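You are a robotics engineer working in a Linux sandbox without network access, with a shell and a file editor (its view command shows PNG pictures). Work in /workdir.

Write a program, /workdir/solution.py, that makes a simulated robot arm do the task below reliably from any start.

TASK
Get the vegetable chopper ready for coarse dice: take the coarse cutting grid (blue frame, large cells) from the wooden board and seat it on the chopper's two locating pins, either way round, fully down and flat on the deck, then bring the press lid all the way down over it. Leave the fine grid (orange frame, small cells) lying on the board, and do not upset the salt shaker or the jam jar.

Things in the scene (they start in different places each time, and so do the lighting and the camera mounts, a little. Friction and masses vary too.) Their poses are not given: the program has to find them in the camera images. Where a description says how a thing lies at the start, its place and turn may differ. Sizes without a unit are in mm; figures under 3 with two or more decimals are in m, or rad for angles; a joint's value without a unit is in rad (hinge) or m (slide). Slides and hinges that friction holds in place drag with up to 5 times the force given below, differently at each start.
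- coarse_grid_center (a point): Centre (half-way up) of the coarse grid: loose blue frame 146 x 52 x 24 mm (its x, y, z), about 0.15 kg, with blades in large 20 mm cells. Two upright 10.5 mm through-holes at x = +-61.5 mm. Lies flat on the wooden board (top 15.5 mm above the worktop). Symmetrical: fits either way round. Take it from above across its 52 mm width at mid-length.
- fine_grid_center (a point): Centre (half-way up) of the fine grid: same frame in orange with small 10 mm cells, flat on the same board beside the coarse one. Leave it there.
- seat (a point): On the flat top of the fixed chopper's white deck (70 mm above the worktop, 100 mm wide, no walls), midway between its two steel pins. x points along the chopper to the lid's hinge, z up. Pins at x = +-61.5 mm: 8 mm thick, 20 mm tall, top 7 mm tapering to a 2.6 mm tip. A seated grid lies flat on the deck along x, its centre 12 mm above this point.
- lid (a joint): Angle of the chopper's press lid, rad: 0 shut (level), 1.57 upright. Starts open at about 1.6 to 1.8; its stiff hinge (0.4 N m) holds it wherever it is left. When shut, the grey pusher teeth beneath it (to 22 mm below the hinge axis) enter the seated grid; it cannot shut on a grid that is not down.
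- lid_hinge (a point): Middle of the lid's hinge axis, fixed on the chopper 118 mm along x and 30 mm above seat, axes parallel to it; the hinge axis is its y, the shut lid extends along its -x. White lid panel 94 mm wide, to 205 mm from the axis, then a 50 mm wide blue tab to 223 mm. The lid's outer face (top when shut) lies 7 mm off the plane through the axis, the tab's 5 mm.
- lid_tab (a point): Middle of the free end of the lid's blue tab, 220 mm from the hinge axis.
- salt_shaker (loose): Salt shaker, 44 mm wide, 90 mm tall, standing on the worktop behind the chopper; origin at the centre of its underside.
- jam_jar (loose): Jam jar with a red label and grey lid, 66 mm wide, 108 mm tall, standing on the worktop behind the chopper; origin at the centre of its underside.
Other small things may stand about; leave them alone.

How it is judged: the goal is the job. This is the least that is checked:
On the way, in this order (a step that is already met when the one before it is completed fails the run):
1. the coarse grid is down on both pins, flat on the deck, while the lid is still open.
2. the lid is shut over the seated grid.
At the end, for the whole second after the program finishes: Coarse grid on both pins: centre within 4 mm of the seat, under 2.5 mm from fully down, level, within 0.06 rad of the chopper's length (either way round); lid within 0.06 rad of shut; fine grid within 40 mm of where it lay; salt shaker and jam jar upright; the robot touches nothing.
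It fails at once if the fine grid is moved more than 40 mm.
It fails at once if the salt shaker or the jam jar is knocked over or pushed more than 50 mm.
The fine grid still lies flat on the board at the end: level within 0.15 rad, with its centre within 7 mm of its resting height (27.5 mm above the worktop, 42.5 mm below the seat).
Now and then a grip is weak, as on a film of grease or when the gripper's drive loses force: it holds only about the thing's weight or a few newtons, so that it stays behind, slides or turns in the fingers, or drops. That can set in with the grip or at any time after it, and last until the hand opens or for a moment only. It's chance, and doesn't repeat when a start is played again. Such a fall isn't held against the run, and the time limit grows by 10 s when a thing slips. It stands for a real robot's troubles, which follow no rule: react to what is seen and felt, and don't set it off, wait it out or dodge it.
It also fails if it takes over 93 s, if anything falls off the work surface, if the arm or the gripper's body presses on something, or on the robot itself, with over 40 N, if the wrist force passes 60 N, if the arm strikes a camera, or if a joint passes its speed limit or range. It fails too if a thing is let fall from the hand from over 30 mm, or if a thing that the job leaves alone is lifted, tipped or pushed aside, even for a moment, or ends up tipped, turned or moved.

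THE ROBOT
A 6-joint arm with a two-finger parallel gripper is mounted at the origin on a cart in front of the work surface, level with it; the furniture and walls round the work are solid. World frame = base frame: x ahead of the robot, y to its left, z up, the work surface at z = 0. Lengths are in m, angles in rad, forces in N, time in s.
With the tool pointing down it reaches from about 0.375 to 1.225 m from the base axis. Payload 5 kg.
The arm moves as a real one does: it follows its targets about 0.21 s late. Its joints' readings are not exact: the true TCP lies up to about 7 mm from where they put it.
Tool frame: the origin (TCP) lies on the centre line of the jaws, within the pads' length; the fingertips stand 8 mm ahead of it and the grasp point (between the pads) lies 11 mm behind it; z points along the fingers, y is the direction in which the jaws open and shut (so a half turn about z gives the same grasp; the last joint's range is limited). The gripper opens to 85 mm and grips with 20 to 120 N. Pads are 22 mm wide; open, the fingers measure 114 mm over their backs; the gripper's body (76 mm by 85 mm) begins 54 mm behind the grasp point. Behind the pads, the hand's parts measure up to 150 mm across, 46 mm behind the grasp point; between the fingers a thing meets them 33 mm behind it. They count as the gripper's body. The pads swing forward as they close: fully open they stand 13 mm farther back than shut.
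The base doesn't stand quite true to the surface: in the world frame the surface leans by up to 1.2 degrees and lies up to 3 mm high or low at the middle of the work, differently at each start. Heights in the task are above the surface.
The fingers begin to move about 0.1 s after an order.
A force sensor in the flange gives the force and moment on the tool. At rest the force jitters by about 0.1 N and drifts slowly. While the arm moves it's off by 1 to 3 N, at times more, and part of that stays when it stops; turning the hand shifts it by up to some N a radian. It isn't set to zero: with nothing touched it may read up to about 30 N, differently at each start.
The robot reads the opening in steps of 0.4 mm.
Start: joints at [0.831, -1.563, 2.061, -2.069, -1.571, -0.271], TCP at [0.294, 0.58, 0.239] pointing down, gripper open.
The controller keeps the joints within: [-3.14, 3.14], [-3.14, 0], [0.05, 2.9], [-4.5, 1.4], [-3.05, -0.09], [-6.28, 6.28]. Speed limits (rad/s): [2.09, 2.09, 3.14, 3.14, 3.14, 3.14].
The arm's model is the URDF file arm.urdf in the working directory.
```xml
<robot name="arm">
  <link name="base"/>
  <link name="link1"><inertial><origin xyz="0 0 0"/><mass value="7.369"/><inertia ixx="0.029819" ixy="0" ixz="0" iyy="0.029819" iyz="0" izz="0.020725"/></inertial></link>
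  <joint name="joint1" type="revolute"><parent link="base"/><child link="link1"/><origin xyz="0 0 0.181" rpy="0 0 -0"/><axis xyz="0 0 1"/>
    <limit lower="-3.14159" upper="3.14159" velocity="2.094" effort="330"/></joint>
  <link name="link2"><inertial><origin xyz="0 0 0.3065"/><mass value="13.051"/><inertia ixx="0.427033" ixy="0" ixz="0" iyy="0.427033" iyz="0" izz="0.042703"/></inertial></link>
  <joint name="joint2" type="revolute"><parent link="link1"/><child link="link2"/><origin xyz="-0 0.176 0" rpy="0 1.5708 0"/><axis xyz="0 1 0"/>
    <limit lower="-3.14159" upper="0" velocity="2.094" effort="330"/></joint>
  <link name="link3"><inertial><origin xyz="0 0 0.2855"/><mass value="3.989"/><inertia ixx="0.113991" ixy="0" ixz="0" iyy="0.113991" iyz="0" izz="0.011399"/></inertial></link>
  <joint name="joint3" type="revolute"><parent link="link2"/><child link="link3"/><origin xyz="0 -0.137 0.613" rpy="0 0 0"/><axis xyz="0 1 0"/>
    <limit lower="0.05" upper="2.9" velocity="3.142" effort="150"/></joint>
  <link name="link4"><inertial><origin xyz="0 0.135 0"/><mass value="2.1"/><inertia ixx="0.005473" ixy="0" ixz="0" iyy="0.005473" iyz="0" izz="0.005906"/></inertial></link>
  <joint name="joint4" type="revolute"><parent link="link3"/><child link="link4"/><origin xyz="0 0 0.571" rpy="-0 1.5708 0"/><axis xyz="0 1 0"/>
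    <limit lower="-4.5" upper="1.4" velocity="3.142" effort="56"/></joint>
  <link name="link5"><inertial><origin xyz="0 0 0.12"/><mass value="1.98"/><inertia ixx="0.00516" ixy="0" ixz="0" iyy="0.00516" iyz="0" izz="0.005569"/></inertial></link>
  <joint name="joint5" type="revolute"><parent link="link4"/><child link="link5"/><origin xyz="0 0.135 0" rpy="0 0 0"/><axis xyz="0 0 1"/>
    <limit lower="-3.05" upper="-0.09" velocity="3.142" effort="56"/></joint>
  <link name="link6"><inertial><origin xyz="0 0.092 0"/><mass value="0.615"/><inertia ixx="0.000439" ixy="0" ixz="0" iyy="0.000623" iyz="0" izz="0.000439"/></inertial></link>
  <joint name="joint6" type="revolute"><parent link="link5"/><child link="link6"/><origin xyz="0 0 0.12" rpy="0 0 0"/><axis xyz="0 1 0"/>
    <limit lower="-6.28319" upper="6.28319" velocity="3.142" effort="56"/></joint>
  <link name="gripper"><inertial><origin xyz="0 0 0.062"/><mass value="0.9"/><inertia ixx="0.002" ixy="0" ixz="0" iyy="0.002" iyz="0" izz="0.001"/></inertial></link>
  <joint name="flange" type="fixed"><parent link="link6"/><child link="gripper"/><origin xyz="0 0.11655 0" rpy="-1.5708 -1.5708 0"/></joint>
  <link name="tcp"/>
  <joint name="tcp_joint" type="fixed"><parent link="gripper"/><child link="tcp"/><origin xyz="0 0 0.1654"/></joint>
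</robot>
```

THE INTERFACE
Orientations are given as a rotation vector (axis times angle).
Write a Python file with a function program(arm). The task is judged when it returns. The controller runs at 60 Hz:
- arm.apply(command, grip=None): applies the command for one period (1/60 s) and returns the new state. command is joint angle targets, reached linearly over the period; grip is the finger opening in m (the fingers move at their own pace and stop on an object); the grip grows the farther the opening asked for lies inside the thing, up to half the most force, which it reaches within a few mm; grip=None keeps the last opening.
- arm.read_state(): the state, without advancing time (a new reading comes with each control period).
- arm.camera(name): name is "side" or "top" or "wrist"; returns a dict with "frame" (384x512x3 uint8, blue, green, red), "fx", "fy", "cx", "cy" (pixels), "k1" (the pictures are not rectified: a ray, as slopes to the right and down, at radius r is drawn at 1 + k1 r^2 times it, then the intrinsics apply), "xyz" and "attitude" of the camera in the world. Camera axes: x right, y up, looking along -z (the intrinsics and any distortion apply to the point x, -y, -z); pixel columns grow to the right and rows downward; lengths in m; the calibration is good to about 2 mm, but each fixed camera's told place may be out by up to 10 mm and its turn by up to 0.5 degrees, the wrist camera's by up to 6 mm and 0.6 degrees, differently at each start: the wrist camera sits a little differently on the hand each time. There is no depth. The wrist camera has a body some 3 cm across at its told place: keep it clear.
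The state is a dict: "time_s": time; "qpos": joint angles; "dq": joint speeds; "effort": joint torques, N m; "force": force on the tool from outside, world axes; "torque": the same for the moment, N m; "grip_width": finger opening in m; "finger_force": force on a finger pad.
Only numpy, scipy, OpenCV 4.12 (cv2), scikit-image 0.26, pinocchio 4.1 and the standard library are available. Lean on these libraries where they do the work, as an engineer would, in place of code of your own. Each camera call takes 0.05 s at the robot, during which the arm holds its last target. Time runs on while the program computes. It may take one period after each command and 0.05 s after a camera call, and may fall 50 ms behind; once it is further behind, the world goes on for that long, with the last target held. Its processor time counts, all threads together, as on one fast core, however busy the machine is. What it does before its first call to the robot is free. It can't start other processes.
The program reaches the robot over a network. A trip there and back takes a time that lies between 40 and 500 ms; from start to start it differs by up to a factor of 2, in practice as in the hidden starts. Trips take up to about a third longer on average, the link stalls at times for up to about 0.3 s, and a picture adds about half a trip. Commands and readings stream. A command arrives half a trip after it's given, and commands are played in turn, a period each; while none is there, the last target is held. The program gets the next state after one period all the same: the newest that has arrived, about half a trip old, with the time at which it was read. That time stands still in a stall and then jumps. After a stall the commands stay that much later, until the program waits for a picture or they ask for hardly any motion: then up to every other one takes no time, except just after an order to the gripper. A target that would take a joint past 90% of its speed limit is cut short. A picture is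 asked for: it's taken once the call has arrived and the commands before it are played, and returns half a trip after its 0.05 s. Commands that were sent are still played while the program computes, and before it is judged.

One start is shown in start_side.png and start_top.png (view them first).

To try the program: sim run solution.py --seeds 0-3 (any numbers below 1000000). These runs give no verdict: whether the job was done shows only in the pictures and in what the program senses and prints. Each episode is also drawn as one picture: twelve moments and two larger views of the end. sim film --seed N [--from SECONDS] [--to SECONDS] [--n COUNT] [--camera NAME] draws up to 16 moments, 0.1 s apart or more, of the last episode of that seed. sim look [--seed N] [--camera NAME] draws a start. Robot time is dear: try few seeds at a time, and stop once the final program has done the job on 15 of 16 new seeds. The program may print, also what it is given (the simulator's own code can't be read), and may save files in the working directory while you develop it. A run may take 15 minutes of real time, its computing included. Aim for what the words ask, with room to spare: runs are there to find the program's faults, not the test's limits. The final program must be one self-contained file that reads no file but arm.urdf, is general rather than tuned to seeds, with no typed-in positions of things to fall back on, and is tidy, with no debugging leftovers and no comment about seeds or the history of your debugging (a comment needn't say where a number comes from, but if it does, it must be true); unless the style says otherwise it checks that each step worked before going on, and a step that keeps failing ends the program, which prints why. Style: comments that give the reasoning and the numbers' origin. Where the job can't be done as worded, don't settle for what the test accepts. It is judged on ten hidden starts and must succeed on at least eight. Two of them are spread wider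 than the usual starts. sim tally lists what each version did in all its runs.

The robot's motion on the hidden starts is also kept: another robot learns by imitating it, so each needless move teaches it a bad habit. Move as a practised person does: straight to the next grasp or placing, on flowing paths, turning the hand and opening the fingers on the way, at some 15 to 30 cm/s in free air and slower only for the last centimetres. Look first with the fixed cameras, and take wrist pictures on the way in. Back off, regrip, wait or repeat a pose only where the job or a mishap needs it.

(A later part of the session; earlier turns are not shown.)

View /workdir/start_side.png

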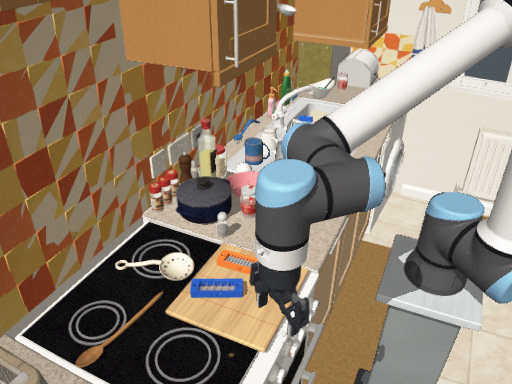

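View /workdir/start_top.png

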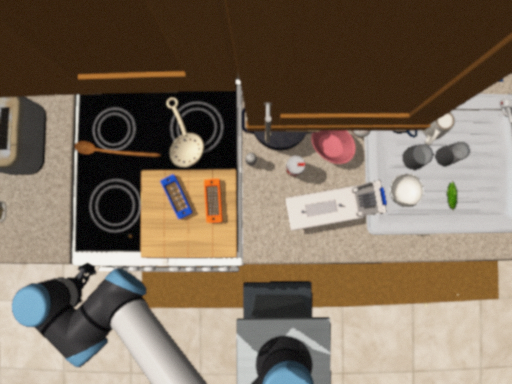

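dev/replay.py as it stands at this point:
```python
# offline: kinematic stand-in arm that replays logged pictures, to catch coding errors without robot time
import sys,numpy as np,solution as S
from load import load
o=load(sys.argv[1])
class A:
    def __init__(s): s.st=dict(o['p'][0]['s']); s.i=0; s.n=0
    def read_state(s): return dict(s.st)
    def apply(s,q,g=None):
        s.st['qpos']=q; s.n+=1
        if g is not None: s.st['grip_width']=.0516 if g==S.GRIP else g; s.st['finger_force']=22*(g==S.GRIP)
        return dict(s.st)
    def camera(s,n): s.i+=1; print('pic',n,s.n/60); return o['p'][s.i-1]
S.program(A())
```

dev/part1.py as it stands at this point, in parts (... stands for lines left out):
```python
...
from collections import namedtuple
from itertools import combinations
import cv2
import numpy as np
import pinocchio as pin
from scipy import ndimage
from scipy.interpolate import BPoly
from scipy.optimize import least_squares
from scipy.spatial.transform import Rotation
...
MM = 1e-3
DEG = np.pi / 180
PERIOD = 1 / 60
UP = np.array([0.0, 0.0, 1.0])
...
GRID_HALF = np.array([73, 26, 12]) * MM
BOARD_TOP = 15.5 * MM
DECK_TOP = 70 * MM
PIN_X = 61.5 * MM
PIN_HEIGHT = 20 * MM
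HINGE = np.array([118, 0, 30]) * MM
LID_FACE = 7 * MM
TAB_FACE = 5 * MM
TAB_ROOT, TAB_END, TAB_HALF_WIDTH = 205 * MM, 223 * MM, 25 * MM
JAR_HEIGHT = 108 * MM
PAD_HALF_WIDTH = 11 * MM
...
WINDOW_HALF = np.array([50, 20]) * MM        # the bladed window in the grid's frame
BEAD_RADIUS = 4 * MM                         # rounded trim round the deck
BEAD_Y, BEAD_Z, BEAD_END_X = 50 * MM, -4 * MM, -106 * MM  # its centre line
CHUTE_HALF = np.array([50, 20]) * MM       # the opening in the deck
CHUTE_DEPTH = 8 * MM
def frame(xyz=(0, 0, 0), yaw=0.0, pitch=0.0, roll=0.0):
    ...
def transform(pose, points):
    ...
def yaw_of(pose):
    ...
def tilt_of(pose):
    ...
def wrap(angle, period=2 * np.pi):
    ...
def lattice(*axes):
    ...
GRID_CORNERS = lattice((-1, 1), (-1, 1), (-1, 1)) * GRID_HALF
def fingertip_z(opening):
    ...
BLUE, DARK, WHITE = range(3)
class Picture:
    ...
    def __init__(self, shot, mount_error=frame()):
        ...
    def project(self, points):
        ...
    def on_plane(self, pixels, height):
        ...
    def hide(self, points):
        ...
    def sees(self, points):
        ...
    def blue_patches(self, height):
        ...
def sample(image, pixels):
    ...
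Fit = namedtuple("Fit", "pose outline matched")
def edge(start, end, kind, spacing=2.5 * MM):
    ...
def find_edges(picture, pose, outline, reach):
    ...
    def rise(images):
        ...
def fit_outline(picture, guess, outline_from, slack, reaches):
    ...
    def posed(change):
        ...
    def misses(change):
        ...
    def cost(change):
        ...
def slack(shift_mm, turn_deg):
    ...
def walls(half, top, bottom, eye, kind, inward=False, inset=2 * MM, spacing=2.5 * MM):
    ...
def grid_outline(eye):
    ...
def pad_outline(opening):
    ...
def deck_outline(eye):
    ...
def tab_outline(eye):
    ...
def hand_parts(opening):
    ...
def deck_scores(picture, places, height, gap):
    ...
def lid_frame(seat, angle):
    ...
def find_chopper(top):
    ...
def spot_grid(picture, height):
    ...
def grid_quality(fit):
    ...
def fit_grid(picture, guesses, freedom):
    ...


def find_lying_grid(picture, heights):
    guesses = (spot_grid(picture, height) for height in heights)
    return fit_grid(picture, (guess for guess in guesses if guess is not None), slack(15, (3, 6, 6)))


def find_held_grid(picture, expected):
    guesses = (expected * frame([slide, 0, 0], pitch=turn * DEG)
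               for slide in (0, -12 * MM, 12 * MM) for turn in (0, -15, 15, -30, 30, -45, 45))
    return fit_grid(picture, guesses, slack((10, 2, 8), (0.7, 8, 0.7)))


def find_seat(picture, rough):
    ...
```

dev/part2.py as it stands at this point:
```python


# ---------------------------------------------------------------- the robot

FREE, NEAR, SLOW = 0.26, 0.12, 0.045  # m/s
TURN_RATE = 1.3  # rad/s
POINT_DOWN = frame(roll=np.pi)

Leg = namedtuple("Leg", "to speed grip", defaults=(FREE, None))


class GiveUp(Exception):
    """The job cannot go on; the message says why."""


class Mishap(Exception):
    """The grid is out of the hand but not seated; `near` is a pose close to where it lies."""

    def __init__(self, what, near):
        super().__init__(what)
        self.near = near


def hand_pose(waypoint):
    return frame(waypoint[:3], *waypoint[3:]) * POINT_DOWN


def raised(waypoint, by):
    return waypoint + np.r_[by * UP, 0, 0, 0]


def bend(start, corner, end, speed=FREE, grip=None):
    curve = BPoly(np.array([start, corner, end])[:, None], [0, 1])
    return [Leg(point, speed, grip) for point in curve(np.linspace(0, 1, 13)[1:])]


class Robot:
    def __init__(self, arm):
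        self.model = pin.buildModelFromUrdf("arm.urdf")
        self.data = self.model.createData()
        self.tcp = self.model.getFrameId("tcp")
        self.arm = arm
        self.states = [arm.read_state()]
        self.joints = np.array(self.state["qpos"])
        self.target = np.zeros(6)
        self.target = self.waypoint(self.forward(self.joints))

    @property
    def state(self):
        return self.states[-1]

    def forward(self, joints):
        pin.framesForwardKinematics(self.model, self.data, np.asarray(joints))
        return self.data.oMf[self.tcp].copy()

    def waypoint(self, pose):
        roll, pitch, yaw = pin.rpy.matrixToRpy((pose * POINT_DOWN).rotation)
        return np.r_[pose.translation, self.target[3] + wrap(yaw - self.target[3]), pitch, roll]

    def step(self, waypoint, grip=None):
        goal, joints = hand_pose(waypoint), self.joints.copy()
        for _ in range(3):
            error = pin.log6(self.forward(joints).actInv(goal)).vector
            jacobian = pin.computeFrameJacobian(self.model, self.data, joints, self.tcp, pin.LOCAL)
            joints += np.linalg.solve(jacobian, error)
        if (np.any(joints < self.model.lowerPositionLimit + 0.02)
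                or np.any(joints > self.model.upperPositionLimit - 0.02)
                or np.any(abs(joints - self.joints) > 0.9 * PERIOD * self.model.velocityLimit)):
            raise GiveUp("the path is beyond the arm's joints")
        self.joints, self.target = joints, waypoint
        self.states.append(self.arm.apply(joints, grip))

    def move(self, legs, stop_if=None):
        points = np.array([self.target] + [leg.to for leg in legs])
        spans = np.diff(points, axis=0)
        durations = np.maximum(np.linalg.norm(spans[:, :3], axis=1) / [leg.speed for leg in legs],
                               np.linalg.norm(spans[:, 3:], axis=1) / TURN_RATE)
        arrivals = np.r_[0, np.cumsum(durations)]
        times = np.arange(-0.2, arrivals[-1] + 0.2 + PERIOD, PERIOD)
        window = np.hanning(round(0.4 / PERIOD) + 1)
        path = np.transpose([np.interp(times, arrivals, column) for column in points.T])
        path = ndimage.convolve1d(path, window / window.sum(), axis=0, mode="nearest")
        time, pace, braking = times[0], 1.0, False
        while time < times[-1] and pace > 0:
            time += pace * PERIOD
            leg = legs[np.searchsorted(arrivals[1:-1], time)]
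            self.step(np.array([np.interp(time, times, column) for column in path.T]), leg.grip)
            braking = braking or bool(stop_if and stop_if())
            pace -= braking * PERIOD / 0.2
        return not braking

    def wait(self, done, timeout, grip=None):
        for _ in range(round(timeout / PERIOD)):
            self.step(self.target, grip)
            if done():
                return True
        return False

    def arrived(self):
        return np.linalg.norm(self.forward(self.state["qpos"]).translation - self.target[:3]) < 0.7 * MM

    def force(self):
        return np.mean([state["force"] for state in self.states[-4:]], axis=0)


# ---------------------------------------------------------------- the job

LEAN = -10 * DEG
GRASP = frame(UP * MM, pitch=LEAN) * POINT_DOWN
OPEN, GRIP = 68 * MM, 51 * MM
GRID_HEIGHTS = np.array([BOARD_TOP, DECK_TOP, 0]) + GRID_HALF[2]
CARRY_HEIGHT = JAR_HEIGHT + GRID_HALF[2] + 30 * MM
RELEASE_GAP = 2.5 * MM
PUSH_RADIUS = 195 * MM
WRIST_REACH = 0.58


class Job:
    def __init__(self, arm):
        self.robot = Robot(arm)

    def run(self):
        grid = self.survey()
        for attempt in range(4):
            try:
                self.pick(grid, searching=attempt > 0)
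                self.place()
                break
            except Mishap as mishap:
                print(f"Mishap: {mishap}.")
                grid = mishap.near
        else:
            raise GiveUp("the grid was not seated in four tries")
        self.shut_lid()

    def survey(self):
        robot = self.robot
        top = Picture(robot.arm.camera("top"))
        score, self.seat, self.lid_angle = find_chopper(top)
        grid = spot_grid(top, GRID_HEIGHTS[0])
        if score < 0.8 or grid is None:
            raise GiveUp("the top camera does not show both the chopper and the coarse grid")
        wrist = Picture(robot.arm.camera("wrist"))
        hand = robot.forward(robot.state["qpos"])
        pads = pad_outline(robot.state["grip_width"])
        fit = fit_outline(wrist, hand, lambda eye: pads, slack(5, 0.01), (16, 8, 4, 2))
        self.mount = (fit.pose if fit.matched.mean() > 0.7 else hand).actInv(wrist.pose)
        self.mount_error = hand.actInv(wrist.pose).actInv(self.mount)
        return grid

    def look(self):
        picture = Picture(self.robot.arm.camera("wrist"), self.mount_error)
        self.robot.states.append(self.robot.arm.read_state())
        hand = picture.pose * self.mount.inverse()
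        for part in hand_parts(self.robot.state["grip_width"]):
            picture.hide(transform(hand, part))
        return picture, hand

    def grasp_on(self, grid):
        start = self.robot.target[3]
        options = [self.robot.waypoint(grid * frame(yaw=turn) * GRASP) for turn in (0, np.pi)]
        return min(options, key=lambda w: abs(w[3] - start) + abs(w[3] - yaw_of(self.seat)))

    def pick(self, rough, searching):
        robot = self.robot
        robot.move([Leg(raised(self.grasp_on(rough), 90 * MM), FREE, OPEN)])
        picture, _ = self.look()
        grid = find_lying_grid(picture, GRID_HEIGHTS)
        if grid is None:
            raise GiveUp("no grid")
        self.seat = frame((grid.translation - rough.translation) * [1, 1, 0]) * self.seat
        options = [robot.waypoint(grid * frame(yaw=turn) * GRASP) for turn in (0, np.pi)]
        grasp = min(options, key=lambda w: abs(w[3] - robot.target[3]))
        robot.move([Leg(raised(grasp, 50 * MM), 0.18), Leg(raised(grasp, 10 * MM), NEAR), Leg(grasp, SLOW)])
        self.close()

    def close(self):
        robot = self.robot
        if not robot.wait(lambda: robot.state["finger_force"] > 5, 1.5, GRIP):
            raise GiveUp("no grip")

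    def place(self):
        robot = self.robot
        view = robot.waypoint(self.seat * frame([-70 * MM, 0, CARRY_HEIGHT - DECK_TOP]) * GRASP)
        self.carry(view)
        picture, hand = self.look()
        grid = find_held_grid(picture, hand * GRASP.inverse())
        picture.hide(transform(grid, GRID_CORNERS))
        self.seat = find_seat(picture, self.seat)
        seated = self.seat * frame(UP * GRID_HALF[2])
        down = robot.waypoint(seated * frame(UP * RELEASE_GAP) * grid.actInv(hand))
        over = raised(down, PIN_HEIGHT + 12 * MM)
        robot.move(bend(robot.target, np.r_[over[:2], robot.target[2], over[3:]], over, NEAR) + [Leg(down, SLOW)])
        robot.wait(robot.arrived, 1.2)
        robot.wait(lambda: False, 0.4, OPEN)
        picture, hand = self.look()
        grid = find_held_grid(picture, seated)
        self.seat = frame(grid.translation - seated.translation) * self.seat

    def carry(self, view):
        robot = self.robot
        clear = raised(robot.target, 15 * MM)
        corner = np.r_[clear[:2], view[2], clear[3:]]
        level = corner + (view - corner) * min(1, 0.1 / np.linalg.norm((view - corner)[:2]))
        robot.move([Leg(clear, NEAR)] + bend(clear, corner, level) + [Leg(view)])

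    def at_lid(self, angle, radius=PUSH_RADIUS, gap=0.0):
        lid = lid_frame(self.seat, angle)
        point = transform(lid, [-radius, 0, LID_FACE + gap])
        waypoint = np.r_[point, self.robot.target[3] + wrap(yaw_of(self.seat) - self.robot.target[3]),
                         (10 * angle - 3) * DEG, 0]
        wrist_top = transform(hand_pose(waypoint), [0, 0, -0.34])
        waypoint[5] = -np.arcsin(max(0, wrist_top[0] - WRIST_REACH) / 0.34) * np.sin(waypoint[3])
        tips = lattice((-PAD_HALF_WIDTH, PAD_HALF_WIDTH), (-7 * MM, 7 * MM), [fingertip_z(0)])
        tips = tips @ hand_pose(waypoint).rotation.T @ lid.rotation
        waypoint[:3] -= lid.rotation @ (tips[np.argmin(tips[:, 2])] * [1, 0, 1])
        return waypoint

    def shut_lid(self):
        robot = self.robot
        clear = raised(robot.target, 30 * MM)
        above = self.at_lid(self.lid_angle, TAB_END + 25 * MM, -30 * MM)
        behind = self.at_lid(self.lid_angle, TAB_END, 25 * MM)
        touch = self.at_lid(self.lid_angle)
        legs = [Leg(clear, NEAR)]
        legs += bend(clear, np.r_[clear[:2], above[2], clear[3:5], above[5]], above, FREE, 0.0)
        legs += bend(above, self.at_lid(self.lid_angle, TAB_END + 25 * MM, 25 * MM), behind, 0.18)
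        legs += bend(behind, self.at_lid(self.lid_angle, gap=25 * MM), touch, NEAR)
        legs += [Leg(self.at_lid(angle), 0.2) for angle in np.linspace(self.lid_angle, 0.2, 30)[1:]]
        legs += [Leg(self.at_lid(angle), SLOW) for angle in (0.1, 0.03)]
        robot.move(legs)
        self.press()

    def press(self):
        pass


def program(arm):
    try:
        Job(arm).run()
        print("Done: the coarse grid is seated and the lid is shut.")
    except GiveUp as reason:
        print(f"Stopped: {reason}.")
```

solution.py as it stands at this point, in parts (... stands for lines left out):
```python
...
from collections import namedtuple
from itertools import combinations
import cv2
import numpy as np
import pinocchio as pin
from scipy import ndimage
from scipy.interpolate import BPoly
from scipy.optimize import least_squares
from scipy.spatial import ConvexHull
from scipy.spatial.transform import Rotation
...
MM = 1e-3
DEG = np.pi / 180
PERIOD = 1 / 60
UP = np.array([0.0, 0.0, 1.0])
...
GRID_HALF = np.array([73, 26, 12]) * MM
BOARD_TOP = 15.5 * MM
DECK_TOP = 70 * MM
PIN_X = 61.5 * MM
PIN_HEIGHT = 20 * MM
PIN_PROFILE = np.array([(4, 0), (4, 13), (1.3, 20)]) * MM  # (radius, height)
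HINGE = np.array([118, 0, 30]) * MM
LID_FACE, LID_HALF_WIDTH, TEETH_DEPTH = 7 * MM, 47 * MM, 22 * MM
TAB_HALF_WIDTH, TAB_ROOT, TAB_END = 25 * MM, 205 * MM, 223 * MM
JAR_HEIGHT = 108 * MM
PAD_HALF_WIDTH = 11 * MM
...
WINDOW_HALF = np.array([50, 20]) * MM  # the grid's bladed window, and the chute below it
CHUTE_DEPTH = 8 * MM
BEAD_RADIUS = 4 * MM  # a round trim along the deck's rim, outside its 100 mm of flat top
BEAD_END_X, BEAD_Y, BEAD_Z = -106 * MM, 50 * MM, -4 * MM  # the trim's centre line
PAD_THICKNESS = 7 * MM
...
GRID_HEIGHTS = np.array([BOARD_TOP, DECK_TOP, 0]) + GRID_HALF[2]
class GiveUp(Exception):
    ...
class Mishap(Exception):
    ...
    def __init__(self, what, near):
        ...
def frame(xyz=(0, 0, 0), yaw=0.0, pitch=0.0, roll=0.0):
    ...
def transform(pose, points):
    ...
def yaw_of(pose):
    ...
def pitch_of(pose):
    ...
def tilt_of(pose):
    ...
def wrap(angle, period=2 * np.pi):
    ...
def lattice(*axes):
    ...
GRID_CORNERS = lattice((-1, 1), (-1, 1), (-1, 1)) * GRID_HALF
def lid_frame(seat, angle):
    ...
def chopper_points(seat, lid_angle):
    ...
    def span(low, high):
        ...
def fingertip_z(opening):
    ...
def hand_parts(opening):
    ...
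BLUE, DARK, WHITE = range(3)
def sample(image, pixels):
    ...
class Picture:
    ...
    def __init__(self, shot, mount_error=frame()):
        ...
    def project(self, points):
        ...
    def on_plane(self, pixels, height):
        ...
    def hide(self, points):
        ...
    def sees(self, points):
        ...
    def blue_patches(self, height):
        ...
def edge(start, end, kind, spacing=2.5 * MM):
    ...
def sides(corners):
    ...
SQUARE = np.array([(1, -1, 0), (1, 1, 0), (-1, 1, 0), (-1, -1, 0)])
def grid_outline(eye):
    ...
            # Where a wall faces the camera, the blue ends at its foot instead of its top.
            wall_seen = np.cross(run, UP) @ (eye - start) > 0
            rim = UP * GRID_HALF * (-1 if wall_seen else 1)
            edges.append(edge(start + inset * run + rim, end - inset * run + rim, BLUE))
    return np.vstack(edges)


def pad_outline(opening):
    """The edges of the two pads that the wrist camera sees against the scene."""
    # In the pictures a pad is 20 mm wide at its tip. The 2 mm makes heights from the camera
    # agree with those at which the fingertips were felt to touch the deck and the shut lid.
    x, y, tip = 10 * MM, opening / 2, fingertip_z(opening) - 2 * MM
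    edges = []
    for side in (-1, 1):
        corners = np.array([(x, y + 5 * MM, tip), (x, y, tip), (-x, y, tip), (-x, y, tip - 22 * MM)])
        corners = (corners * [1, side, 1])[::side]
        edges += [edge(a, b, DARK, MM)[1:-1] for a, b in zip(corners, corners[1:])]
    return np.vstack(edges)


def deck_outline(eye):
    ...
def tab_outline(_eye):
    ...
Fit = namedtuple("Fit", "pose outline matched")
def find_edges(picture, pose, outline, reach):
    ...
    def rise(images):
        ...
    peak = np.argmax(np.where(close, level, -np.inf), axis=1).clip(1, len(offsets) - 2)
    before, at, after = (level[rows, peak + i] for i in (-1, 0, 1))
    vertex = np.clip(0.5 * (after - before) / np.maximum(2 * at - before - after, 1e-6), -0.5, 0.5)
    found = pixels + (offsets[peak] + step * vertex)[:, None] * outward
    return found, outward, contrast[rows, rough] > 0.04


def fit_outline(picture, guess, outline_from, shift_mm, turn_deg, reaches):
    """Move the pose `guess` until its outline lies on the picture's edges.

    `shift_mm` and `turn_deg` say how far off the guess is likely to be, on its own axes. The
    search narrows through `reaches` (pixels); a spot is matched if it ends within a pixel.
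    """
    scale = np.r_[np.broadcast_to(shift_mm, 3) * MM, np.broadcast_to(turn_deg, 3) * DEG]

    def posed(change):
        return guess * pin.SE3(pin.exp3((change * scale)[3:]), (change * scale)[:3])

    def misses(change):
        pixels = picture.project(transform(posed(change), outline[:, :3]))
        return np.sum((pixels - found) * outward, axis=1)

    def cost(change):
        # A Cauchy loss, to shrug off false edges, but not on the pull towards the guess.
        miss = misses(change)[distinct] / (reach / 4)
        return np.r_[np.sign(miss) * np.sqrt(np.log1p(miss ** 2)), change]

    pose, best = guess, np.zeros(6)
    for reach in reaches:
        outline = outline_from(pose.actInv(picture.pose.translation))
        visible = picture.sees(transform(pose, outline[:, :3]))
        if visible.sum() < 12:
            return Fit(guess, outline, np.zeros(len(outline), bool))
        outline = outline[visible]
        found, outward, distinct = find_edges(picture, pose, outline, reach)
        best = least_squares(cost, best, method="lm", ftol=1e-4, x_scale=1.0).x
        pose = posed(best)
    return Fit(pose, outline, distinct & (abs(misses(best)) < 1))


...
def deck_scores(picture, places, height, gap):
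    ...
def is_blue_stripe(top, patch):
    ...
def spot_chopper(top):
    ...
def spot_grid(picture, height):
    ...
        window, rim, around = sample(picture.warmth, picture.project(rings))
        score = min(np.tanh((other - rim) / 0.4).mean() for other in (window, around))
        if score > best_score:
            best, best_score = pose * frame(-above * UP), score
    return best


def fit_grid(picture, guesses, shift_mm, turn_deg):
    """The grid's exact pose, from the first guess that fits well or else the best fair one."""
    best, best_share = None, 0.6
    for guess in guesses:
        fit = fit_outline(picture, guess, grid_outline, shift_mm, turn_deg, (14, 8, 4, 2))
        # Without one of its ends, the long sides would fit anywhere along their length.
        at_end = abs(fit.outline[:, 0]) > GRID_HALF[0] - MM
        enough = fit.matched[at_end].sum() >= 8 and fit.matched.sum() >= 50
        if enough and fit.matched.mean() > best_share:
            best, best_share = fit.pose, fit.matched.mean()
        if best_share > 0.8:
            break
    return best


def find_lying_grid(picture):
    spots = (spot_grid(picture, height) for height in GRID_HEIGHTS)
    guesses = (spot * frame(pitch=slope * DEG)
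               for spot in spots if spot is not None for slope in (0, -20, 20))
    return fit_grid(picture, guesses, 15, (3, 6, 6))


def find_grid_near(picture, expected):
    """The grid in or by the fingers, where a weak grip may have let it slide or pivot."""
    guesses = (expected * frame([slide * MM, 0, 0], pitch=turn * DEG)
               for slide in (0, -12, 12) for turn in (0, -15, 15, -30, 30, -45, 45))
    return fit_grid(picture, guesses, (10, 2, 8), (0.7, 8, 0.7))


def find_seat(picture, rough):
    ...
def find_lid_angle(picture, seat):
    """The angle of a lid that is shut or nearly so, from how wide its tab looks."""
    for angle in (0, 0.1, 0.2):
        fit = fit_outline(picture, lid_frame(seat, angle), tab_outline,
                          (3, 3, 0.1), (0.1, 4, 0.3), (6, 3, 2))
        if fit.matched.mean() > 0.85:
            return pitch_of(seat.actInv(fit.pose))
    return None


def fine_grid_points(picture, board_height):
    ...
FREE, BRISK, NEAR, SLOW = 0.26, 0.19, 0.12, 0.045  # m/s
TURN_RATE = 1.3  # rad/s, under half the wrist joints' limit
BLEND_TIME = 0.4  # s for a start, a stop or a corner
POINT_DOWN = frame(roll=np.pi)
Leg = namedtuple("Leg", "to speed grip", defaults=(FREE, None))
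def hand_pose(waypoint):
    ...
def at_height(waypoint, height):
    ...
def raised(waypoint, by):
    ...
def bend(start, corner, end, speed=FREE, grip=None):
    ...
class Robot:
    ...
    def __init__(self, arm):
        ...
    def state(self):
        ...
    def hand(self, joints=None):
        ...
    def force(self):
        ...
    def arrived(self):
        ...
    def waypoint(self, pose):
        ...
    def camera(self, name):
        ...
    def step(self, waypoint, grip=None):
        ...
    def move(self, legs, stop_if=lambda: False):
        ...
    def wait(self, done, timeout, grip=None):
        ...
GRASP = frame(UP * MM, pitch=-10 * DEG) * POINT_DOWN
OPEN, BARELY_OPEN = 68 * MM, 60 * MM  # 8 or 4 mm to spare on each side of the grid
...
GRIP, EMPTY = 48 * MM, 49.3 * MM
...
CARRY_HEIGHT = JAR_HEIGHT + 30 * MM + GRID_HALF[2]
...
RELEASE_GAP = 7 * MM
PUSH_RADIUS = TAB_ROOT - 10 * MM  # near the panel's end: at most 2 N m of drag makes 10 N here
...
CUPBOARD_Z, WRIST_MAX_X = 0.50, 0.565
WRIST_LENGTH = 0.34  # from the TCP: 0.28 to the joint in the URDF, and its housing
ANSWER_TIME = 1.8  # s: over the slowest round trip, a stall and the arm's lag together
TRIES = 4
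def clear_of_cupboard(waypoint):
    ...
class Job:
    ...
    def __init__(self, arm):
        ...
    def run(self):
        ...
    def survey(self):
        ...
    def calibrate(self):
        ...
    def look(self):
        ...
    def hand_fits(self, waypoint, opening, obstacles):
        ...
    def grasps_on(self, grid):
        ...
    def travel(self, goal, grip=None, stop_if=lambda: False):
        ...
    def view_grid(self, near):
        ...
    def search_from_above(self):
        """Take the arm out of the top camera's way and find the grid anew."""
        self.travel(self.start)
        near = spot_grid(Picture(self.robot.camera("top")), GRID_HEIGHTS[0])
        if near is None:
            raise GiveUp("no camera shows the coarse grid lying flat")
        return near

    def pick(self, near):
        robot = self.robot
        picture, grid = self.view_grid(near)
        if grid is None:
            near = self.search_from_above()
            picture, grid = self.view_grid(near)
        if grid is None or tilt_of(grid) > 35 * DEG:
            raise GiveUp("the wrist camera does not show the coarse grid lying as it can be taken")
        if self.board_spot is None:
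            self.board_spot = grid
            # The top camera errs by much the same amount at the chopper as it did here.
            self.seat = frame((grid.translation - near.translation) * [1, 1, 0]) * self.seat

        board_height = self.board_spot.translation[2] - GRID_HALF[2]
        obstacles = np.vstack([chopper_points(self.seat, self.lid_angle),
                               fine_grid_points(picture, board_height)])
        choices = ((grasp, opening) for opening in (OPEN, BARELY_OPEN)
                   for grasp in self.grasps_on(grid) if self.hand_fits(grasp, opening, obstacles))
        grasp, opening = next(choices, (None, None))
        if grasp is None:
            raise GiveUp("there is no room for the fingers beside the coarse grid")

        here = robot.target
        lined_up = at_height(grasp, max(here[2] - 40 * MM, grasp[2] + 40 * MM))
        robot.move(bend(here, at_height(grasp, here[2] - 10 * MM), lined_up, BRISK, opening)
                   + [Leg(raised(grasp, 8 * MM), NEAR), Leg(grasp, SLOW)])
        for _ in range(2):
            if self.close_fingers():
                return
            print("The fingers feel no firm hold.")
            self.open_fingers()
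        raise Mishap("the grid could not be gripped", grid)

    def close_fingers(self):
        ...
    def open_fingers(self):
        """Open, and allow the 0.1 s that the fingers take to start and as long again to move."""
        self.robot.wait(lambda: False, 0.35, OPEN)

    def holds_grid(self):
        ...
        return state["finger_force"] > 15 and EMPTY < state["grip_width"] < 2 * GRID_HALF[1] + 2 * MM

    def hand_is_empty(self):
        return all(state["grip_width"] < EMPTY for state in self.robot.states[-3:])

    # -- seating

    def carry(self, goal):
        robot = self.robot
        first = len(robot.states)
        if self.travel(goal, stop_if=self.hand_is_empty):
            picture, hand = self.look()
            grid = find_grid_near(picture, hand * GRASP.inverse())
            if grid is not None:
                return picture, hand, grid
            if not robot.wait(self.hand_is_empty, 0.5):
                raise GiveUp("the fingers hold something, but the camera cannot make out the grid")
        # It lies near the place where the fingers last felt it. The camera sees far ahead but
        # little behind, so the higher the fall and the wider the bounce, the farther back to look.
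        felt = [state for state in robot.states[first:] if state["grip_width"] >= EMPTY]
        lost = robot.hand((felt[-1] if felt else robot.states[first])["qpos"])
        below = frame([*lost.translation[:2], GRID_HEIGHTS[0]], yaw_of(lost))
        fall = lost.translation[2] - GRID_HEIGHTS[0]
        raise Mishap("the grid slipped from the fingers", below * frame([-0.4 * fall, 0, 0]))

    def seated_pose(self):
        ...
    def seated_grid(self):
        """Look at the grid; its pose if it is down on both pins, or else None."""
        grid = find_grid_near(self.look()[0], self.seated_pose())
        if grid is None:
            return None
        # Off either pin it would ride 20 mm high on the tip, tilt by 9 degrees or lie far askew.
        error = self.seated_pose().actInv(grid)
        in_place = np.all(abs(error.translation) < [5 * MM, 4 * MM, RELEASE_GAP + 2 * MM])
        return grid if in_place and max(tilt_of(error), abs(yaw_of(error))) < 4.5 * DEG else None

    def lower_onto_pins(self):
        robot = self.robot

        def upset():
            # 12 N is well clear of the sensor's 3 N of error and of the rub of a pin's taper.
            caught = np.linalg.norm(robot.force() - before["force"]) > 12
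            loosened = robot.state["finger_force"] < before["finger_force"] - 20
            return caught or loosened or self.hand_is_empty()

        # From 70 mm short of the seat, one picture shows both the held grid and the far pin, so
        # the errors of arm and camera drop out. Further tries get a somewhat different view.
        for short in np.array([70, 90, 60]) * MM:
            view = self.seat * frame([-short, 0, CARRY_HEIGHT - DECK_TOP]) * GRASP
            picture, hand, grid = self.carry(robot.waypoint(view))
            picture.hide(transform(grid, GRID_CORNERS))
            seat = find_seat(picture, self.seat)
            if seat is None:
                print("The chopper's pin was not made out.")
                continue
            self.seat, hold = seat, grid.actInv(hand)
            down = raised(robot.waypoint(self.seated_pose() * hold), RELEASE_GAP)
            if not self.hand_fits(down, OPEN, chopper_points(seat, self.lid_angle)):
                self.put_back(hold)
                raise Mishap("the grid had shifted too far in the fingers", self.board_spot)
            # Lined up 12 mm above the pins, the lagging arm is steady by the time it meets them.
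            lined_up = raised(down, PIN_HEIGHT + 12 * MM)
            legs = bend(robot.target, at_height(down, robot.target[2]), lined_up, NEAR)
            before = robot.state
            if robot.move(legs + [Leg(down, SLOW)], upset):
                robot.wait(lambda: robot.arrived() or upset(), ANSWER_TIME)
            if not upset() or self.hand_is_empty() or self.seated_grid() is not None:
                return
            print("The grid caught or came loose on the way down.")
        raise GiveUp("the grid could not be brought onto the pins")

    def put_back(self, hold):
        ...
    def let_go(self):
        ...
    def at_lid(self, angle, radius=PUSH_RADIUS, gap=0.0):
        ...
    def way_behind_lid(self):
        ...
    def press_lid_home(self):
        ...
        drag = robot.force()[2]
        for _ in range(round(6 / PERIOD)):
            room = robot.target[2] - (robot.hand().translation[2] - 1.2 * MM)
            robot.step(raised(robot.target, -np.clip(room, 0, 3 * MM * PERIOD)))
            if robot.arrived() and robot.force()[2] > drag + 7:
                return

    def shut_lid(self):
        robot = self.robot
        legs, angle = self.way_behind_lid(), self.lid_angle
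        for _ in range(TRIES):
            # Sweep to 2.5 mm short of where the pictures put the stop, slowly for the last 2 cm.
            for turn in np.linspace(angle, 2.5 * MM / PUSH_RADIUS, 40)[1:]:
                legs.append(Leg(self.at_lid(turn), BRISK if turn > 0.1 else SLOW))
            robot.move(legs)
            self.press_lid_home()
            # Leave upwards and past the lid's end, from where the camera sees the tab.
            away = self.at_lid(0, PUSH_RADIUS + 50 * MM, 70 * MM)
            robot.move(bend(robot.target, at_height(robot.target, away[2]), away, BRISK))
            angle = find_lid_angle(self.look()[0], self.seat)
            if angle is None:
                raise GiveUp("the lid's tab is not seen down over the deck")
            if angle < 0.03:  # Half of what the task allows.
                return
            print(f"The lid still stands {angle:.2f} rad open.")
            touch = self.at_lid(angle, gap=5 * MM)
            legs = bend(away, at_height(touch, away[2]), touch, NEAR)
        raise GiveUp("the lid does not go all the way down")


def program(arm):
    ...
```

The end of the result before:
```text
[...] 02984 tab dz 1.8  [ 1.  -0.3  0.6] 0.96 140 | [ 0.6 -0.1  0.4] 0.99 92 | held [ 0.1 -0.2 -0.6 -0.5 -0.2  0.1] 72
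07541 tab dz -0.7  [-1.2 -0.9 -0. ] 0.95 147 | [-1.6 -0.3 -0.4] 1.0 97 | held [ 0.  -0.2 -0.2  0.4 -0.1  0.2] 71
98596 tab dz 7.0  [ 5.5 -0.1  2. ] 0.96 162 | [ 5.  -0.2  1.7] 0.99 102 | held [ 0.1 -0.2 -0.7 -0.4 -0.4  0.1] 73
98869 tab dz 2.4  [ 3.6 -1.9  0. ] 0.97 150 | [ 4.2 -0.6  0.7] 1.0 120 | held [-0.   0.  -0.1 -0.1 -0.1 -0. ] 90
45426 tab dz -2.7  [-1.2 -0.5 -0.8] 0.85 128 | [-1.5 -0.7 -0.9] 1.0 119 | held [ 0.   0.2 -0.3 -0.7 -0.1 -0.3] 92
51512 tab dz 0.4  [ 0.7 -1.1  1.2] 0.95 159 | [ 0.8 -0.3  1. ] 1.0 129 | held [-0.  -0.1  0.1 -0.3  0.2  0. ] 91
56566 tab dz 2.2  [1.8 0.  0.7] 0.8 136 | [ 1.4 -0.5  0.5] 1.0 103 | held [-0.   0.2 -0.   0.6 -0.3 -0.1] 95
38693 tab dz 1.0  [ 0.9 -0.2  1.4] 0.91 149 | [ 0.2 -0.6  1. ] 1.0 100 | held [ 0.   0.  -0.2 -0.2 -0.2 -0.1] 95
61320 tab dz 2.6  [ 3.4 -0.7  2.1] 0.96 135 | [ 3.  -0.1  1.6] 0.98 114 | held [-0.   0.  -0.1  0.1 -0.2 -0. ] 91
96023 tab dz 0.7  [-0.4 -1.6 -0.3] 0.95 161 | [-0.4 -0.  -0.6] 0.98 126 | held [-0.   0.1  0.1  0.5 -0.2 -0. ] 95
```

```bash
cd /workdir; python3 - <<'E'
s=open('solution.py').read()
def rep(a,b):
    global s
    assert s.count(a)==1,(s.count(a),a); s=s.replace(a,b)
rep('''def pad_outline(opening):''','''def seated_outline(eye):
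    """The same less the feet of the window's long walls, which run on into the chute's."""
    outline = grid_outline(eye)
    return outline[~((outline[:, 2] < 0) & np.isclose(abs(outline[:, 1]), WINDOW_HALF[1]))]


def pad_outline(opening):''')
rep("def fit_grid(picture, guesses, shift_mm, turn_deg):","def fit_grid(picture, guesses, shift_mm, turn_deg, outline_from=grid_outline):")
rep("fit_outline(picture, guess, grid_outline, shift_mm","fit_outline(picture, guess, outline_from, shift_mm")
rep('''def find_grid_near(picture, expected):
    """The grid in or by the fingers,''','''def find_held_grid(picture, expected):
    """The grid in the fingers,''')
rep("find_grid_near(picture, hand","find_held_grid(picture, hand")
rep('''        grid = find_grid_near(self.look()[0], self.seated_pose())
''','''        guesses = (self.seated_pose() * frame(high * UP) for high in (0, RELEASE_GAP))
        grid = fit_grid(self.look()[0], guesses, (3, 2, 8), (0.7, 8, 0.7), seated_outline)
''')
rep("if fit.matched.mean() > 0.85:","if fit.matched.mean() > 0.7 and fit.matched[:12].any() and fit.matched[-12:].any():")
rep('''        if fit.matched.mean() > 0.7 and fit.matched[:12].any() and fit.matched[-12:].any():
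''','''        both_sides = all(fit.matched[np.isclose(fit.outline[:, 1], y)].sum() >= 5
                         for y in (-TAB_HALF_WIDTH, TAB_HALF_WIDTH))
        if both_sides and fit.matched.mean() > 0.7:
''')
rep('''def find_lying_grid(picture):
''','''def find_lying_grid(picture):
    """The grid wherever it has come to rest, level or with one end propped up."""
''')
rep('''    def carry(self, goal):
''','''    def carry(self, goal):
        """Carry the grid to a waypoint; returns the picture there, and the hand and grid in it."""
''')
rep('''    def pick(self, near):
''','''    def pick(self, near):
        """Find the grid near a pose and grip it across its middle."""
''')
rep('''    def lower_onto_pins(self):
''','''    def lower_onto_pins(self):
        """Bring the grid down over both pins, aiming by how it actually sits in the fingers."""
''')
rep('''    def shut_lid(self):
''','''    def shut_lid(self):
        """Push the lid down along its arc with the shut fingertips, and see that it is shut."""
''')
rep('''        """Open, and allow the 0.1 s that the fingers take to start and as long again to move."""''','''        """Open, allowing time for the fingers to start (0.1 s) and move, and the grid to settle."""''')
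rep("# the errors of arm and camera drop out.","# most errors of arm and camera drop out.")
open('solution.py','w').write(s)
E
cd dev; for f in ../data/b_* ../data/c_45426.pkl ../data/c_56566.pkl ../data/a_{18584,22645,59593}.pkl; do python3 replay.py $f | tail -1; done; awk 'length>104{print FNR": "length}' ../solution.py; sed -n '/-- the job/,$p' ../solution.py
```

```text
Done: the coarse grid is seated and the lid is shut.
Done: the coarse grid is seated and the lid is shut.
Done: the coarse grid is seated and the lid is shut.
Done: the coarse grid is seated and the lid is shut.
Done: the coarse grid is seated and the lid is shut.
Done: the coarse grid is seated and the lid is shut.
Done: the coarse grid is seated and the lid is shut.
Done: the coarse grid is seated and the lid is shut.
Done: the coarse grid is seated and the lid is shut.
# ------------------------------------------------------------------------------ the job

# The hand's pose on the grid. The camera goes towards the hinge, where it sees a pin beyond the
# held grid; leaning 10 degrees back keeps it over 30 mm from the open lid's teeth. The
# fingertips stay 7 mm above the grid's underside.
GRASP = frame(UP * MM, pitch=-10 * DEG) * POINT_DOWN
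OPEN, BARELY_OPEN = 68 * MM, 60 * MM  # 8 or 4 mm to spare on each side of the grid
# Asked for 48 mm, the fingers give their full 60 N; on the grid they were measured to stop at
# 50.5 mm or more, so below EMPTY they have lost it.
GRIP, EMPTY = 48 * MM, 49.3 * MM
# The jar or the salt shaker may stand between board and chopper: pass 30 mm above the taller.
CARRY_HEIGHT = JAR_HEIGHT + 30 * MM + GRID_HALF[2]
# The deck's height comes from its width in the picture. When its shaded trim has the worktop's
# colour it looks narrower, and was measured up to 5 mm too low. Letting go this far above it
# presses on nothing, and the holes are still well past the pins' 7 mm tapers.
RELEASE_GAP = 7 * MM
PUSH_RADIUS = TAB_ROOT - 10 * MM  # near the panel's end: at most 2 N m of drag makes 10 N here
# The wall cupboard, triangulated from the two fixed cameras, hangs down to about z = 0.50 and its
# handle stands out to x = 0.66. The wrist's top, some 0.05 in radius, is kept out of there.
CUPBOARD_Z, WRIST_MAX_X = 0.50, 0.565
WRIST_LENGTH = 0.34  # from the TCP: 0.28 to the joint in the URDF, and its housing
ANSWER_TIME = 1.8  # s: over the slowest round trip, a stall and the arm's lag together
TRIES = 4


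def clear_of_cupboard(waypoint):
    """The waypoint with the wrist rolled towards the robot as far as the cupboard demands."""
    x, _, z = transform(hand_pose(np.r_[waypoint[:5], 0]), -WRIST_LENGTH * UP)
    # Only this share of a sideways lean goes along x; the hinge always points roughly along y.
    side = np.sin(waypoint[3])
    lean = np.arcsin(np.clip((x - WRIST_MAX_X) / (WRIST_LENGTH * max(abs(side), 0.5)), 0, 0.7))
    needed = np.interp(z - CUPBOARD_Z, (-50 * MM, 30 * MM), (0, 1))
    return np.r_[waypoint[:5], -np.sign(side) * needed * lean]


class Job:
    """The steps of the job, and what has been learnt of the scene so far."""

    def __init__(self, arm):
        self.robot = Robot(arm)
        self.start = self.robot.target
        self.mount = self.mount_error = None  # the wrist camera on the hand, and against its told pose
        self.seat = self.lid_angle = None
        self.board_spot = None  # where the grid first lay

    def run(self):
        near = self.survey()
        self.calibrate()
        for _ in range(TRIES):
            try:
                self.pick(near)
                self.lower_onto_pins()
                self.let_go()
            except Mishap as mishap:
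                print(f"Mishap: {mishap}.")
                near = mishap.near
            else:
                self.shut_lid()
                return
        raise GiveUp(f"the grid was not seated in {TRIES} tries")

    # -- looking

    def survey(self):
        """Find the chopper and the coarse grid from above; returns the grid's rough pose."""
        for _ in range(TRIES):
            top = Picture(self.robot.camera("top"))
            chopper, grid = spot_chopper(top), spot_grid(top, GRID_HEIGHTS[0])
            if chopper is not None and grid is not None:
                self.seat, self.lid_angle = chopper
                return grid
        raise GiveUp(f"the top camera does not show the {'coarse grid' if chopper else 'open chopper'}")

    def calibrate(self):
        """Take the 6 mm of doubt out of the wrist camera's place, from where it sees the pads."""
        robot = self.robot
        for _ in range(TRIES):
            wrist, hand = Picture(robot.camera("wrist")), robot.hand()
            fit = fit_outline(wrist, hand, lambda _eye: pad_outline(robot.state["grip_width"]),
                              5, 0.01, (18, 8, 4, 2))
            if fit.matched.mean() > 0.65:
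                self.mount = fit.pose.actInv(wrist.pose)
                self.mount_error = hand.actInv(wrist.pose).actInv(self.mount)
                return
        raise GiveUp("the wrist camera does not show the fingers")

    def look(self):
        """A wrist picture with the gripper masked out, and the hand's pose as it was taken."""
        self.robot.wait(self.robot.arrived, 0.25)  # The arm lags 0.21 s, and motion blurs.
        picture = Picture(self.robot.camera("wrist"), self.mount_error)
        hand = picture.pose * self.mount.inverse()
        for part in hand_parts(self.robot.state["grip_width"]):
            picture.hide(transform(hand, part))
        return picture, hand

    def hand_fits(self, waypoint, opening, obstacles):
        """Whether hand and camera can come straight down to the waypoint with 3 mm to spare."""
        camera = self.mount.translation + lattice((-1, 1), (-1, 1), (-1, 1)) * 22 * MM
        obstacles = obstacles[np.linalg.norm(obstacles[:, :2] - waypoint[:2], axis=1) < 0.18]
        points = np.vstack([transform(hand_pose(raised(waypoint, by)).inverse(), obstacles)
                            for by in np.arange(0, 81, 20) * MM])
        for part in hand_parts(opening) + [camera]:
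            faces = ConvexHull(part).equations
            if np.any(np.all(points @ faces[:, :3].T + faces[:, 3] < 3 * MM, axis=1)):
                return False
        return True

    # -- picking

    def grasps_on(self, grid):
        """Both ways of taking the grid, first the one with less turning from here to the seat."""
        robot = self.robot
        now, then = robot.target[3], robot.waypoint(self.seat * GRASP)[3]
        grasps = [robot.waypoint(grid * frame(yaw=turn) * GRASP) for turn in (0, np.pi)]
        return sorted(grasps, key=lambda grasp: 1.1 * abs(grasp[3] - now) + abs(grasp[3] - then))

    def travel(self, goal, grip=None, stop_if=lambda: False):
        """Go to a waypoint high above the work, rising first if the hand is down among things."""
        here = self.robot.target
        legs = [Leg(goal, FREE, grip)]
        if self.board_spot is not None and goal[2] > here[2] + 25 * MM:
            # From the grid's place on the board only its neighbour has to be cleared straight
            # up; anywhere else the chopper or the jar may stand right beside it.
            on_spot = np.linalg.norm(here[:2] - self.board_spot.translation[:2]) < 20 * MM
            straight_to = here[2] + 2 * GRID_HALF[2] if on_spot else goal[2] - 20 * MM
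            clear = at_height(here, np.clip(straight_to, here[2], goal[2]))
            corner = at_height(here, goal[2])
            # Level out within 80 mm, before the grid's end can reach a jar beside the board.
            share = 80 * MM / max(np.linalg.norm((goal - corner)[:2]), 80 * MM)
            level = corner + share * (goal - corner)
            legs = [Leg(clear, NEAR, grip)] + bend(clear, corner, level) + legs
        return self.robot.move(legs, stop_if)

    def view_grid(self, near):
        """Look for the grid from above a pose and a little behind, where no finger hides it."""
        hover = raised(self.grasps_on(frame(near.translation, yaw_of(near)))[0], 105 * MM)
        hover[:2] -= 12 * MM * np.array([np.cos(hover[3]), np.sin(hover[3])])
        if self.board_spot is not None:  # After a mishap the way may lead over the jar.
            hover[2] = max(hover[2], CARRY_HEIGHT + 20 * MM)
        self.travel(hover, OPEN)
        picture, _ = self.look()
        return picture, find_lying_grid(picture)

    def search_from_above(self):
        """Take the arm out of the top camera's way and find the grid anew."""
        self.travel(self.start)
        near = spot_grid(Picture(self.robot.camera("top")), GRID_HEIGHTS[0])
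        if near is None:
            raise GiveUp("no camera shows the coarse grid lying flat")
        return near

    def pick(self, near):
        """Find the grid near a pose and grip it across its middle."""
        robot = self.robot
        picture, grid = self.view_grid(near)
        if grid is None:
            near = self.search_from_above()
            picture, grid = self.view_grid(near)
        if grid is None or tilt_of(grid) > 35 * DEG:
            raise GiveUp("the wrist camera does not show the coarse grid lying as it can be taken")
        if self.board_spot is None:
            self.board_spot = grid
            # The top camera errs by much the same amount at the chopper as it did here.
            self.seat = frame((grid.translation - near.translation) * [1, 1, 0]) * self.seat

        board_height = self.board_spot.translation[2] - GRID_HALF[2]
        obstacles = np.vstack([chopper_points(self.seat, self.lid_angle),
                               fine_grid_points(picture, board_height)])
        choices = ((grasp, opening) for opening in (OPEN, BARELY_OPEN)
                   for grasp in self.grasps_on(grid) if self.hand_fits(grasp, opening, obstacles))
        grasp, opening = next(choices, (None, None))
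        if grasp is None:
            raise GiveUp("there is no room for the fingers beside the coarse grid")

        here = robot.target
        lined_up = at_height(grasp, max(here[2] - 40 * MM, grasp[2] + 40 * MM))
        robot.move(bend(here, at_height(grasp, here[2] - 10 * MM), lined_up, BRISK, opening)
                   + [Leg(raised(grasp, 8 * MM), NEAR), Leg(grasp, SLOW)])
        for _ in range(2):
            if self.close_fingers():
                return
            print("The fingers feel no firm hold.")
            self.open_fingers()
        raise Mishap("the grid could not be gripped", grid)

    def close_fingers(self):
        """Grip, and tell whether a firm hold is felt.

        The pads swing down as they shut; at full speed they would bang the grid on the board.
        """
        for opening in np.linspace(2 * GRID_HALF[1] + 6 * MM, GRIP, round(0.4 / PERIOD)):
            self.robot.step(self.robot.target, opening)
        return self.robot.wait(self.holds_grid, ANSWER_TIME)

    def open_fingers(self):
        """Open, allowing time for the fingers to start (0.1 s) and move, and the grid to settle."""
        self.robot.wait(lambda: False, 0.35, OPEN)

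    def holds_grid(self):
        state = self.robot.state
        return state["finger_force"] > 15 and EMPTY < state["grip_width"] < 2 * GRID_HALF[1] + 2 * MM

    def hand_is_empty(self):
        return all(state["grip_width"] < EMPTY for state in self.robot.states[-3:])

    # -- seating

    def carry(self, goal):
        """Carry the grid to a waypoint; returns the picture there, and the hand and grid in it."""
        robot = self.robot
        first = len(robot.states)
        if self.travel(goal, stop_if=self.hand_is_empty):
            picture, hand = self.look()
            grid = find_held_grid(picture, hand * GRASP.inverse())
            if grid is not None:
                return picture, hand, grid
            if not robot.wait(self.hand_is_empty, 0.5):
                raise GiveUp("the fingers hold something, but the camera cannot make out the grid")
        # It lies near the place where the fingers last felt it. The camera sees far ahead but
        # little behind, so the higher the fall and the wider the bounce, the farther back to look.
        felt = [state for state in robot.states[first:] if state["grip_width"] >= EMPTY]
        lost = robot.hand((felt[-1] if felt else robot.states[first])["qpos"])
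        below = frame([*lost.translation[:2], GRID_HEIGHTS[0]], yaw_of(lost))
        fall = lost.translation[2] - GRID_HEIGHTS[0]
        raise Mishap("the grid slipped from the fingers", below * frame([-0.4 * fall, 0, 0]))

    def seated_pose(self):
        return self.seat * frame(GRID_HALF * UP)

    def seated_grid(self):
        """Look at the grid; its pose if it is down on both pins, or else None."""
        guesses = (self.seated_pose() * frame(high * UP) for high in (0, RELEASE_GAP))
        grid = fit_grid(self.look()[0], guesses, (3, 2, 8), (0.7, 8, 0.7), seated_outline)
        if grid is None:
            return None
        # Off either pin it would ride 20 mm high on the tip, tilt by 9 degrees or lie far askew.
        error = self.seated_pose().actInv(grid)
        in_place = np.all(abs(error.translation) < [5 * MM, 4 * MM, RELEASE_GAP + 2 * MM])
        return grid if in_place and max(tilt_of(error), abs(yaw_of(error))) < 4.5 * DEG else None

    def lower_onto_pins(self):
        """Bring the grid down over both pins, aiming by how it actually sits in the fingers."""
        robot = self.robot

        def upset():
            # 12 N is well clear of the sensor's 3 N of error and of the rub of a pin's taper.
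            caught = np.linalg.norm(robot.force() - before["force"]) > 12
            loosened = robot.state["finger_force"] < before["finger_force"] - 20
            return caught or loosened or self.hand_is_empty()

        # From 70 mm short of the seat, one picture shows both the held grid and the far pin, so
        # most errors of arm and camera drop out. Further tries get a somewhat different view.
        for short in np.array([70, 90, 60]) * MM:
            view = self.seat * frame([-short, 0, CARRY_HEIGHT - DECK_TOP]) * GRASP
            picture, hand, grid = self.carry(robot.waypoint(view))
            picture.hide(transform(grid, GRID_CORNERS))
            seat = find_seat(picture, self.seat)
            if seat is None:
                print("The chopper's pin was not made out.")
                continue
            self.seat, hold = seat, grid.actInv(hand)
            down = raised(robot.waypoint(self.seated_pose() * hold), RELEASE_GAP)
            if not self.hand_fits(down, OPEN, chopper_points(seat, self.lid_angle)):
                self.put_back(hold)
                raise Mishap("the grid had shifted too far in the fingers", self.board_spot)
            # Lined up 12 mm above the pins, the lagging arm is steady by the time it meets them.
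            lined_up = raised(down, PIN_HEIGHT + 12 * MM)
            legs = bend(robot.target, at_height(down, robot.target[2]), lined_up, NEAR)
            before = robot.state
            if robot.move(legs + [Leg(down, SLOW)], upset):
                robot.wait(lambda: robot.arrived() or upset(), ANSWER_TIME)
            if not upset() or self.hand_is_empty() or self.seated_grid() is not None:
                return
            print("The grid caught or came loose on the way down.")
        raise GiveUp("the grid could not be brought onto the pins")

    def put_back(self, hold):
        """Set the grid down where it first lay, to take it afresh."""
        robot = self.robot
        spots = [robot.waypoint(self.board_spot * frame(yaw=turn) * hold) for turn in (0, np.pi)]
        down = min(spots, key=lambda spot: abs(spot[3] - robot.target[3]))
        # If the grid has slid up in the fingers, it is they that would meet the board first.
        lowest = transform(hold, np.vstack(hand_parts(GRIP)))[:, 2].min()
        down = raised(down, 3 * MM + max(0, -GRID_HALF[2] - lowest))
        corner = at_height(down, robot.target[2])
        level = corner + 0.15 * (robot.target - corner)
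        robot.move([Leg(level)] + bend(level, corner, raised(down, 40 * MM))
                   + [Leg(raised(down, 10 * MM), NEAR), Leg(down, SLOW)], self.hand_is_empty)
        self.open_fingers()

    def let_go(self):
        self.open_fingers()
        grid = self.seated_grid()
        if grid is None:
            raise Mishap("the grid did not settle on the pins", self.seated_pose())
        # Seen from so close, the seated grid is the best measure of the deck's height. Its slope
        # is about as uncertain as the worktop's lean is large, so half of it is believed.
        error = self.seated_pose().actInv(grid)
        self.seat = self.seat * frame(error.translation * UP, pitch=pitch_of(error) / 2)

    # -- the lid

    def at_lid(self, angle, radius=PUSH_RADIUS, gap=0.0):
        """The waypoint that holds the shut fingertips `gap` off the lid's outer face."""
        lid = lid_frame(self.seat, angle)
        yaw = self.robot.waypoint(self.seat * GRASP)[3]
        # The hand leans away from the open lid and turns a little with it, so that the same
        # edge of the fingertips pushes all the way.
        waypoint = np.r_[transform(lid, [-radius, 0, LID_FACE + gap]), yaw, 0.2 * angle - 3 * DEG, 0]
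        waypoint = clear_of_cupboard(waypoint)
        tips = lattice((-PAD_HALF_WIDTH, PAD_HALF_WIDTH), (-PAD_THICKNESS, PAD_THICKNESS),
                       [fingertip_z(0)]) @ hand_pose(waypoint).rotation.T @ lid.rotation
        waypoint[:3] -= lid.rotation @ (tips[np.argmin(tips[:, 2])] * [1, 0, 1])
        return waypoint

    def way_behind_lid(self):
        """Legs from the seated grid up, over the tab and round to the lid's outer face."""
        angle, room = self.lid_angle, 25 * MM
        clear = raised(self.robot.target, 30 * MM)  # From here on the fingers can shut.
        before = self.at_lid(angle, TAB_END + room, -2 * PAD_HALF_WIDTH - LID_FACE)
        beyond = self.at_lid(angle, TAB_END + room, room)
        behind = self.at_lid(angle, TAB_END, room)
        rise = bend(clear, at_height(clear, before[2]), before)
        return ([Leg(clear, NEAR)] + [Leg(clear_of_cupboard(leg.to), FREE, 0.0) for leg in rise]
                + bend(before, beyond, behind, BRISK)
                + bend(behind, self.at_lid(angle, gap=room), self.at_lid(angle), NEAR))

    def press_lid_home(self):
        """Ease down until the lid's stop is felt above the hinge's drag.

        The target never leads the last reading by over 1.2 mm, which bounds the force at about
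        30 N however late the readings come.
        """
        robot = self.robot
        drag = robot.force()[2]
        for _ in range(round(6 / PERIOD)):
            room = robot.target[2] - (robot.hand().translation[2] - 1.2 * MM)
            robot.step(raised(robot.target, -np.clip(room, 0, 3 * MM * PERIOD)))
            if robot.arrived() and robot.force()[2] > drag + 7:
                return

    def shut_lid(self):
        """Push the lid down along its arc with the shut fingertips, and see that it is shut."""
        robot = self.robot
        legs, angle = self.way_behind_lid(), self.lid_angle
        for _ in range(TRIES):
            # Sweep to 2.5 mm short of where the pictures put the stop, slowly for the last 2 cm.
            for turn in np.linspace(angle, 2.5 * MM / PUSH_RADIUS, 40)[1:]:
                legs.append(Leg(self.at_lid(turn), BRISK if turn > 0.1 else SLOW))
            robot.move(legs)
            self.press_lid_home()
            # Leave upwards and past the lid's end, from where the camera sees the tab.
            away = self.at_lid(0, PUSH_RADIUS + 50 * MM, 70 * MM)
            robot.move(bend(robot.target, at_height(robot.target, away[2]), away, BRISK))
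            angle = find_lid_angle(self.look()[0], self.seat)
            if angle is None:
                raise GiveUp("the lid's tab is not seen down over the deck")
            if angle < 0.03:  # Half of what the task allows.
                return
            print(f"The lid still stands {angle:.2f} rad open.")
            touch = self.at_lid(angle, gap=5 * MM)
            legs = bend(away, at_height(touch, away[2]), touch, NEAR)
        raise GiveUp("the lid does not go all the way down")


def program(arm):
    try:
        Job(arm).run()
        print("Done: the coarse grid is seated and the lid is shut.")
    except GiveUp as reason:
        print(f"Stopped: {reason}.")
```

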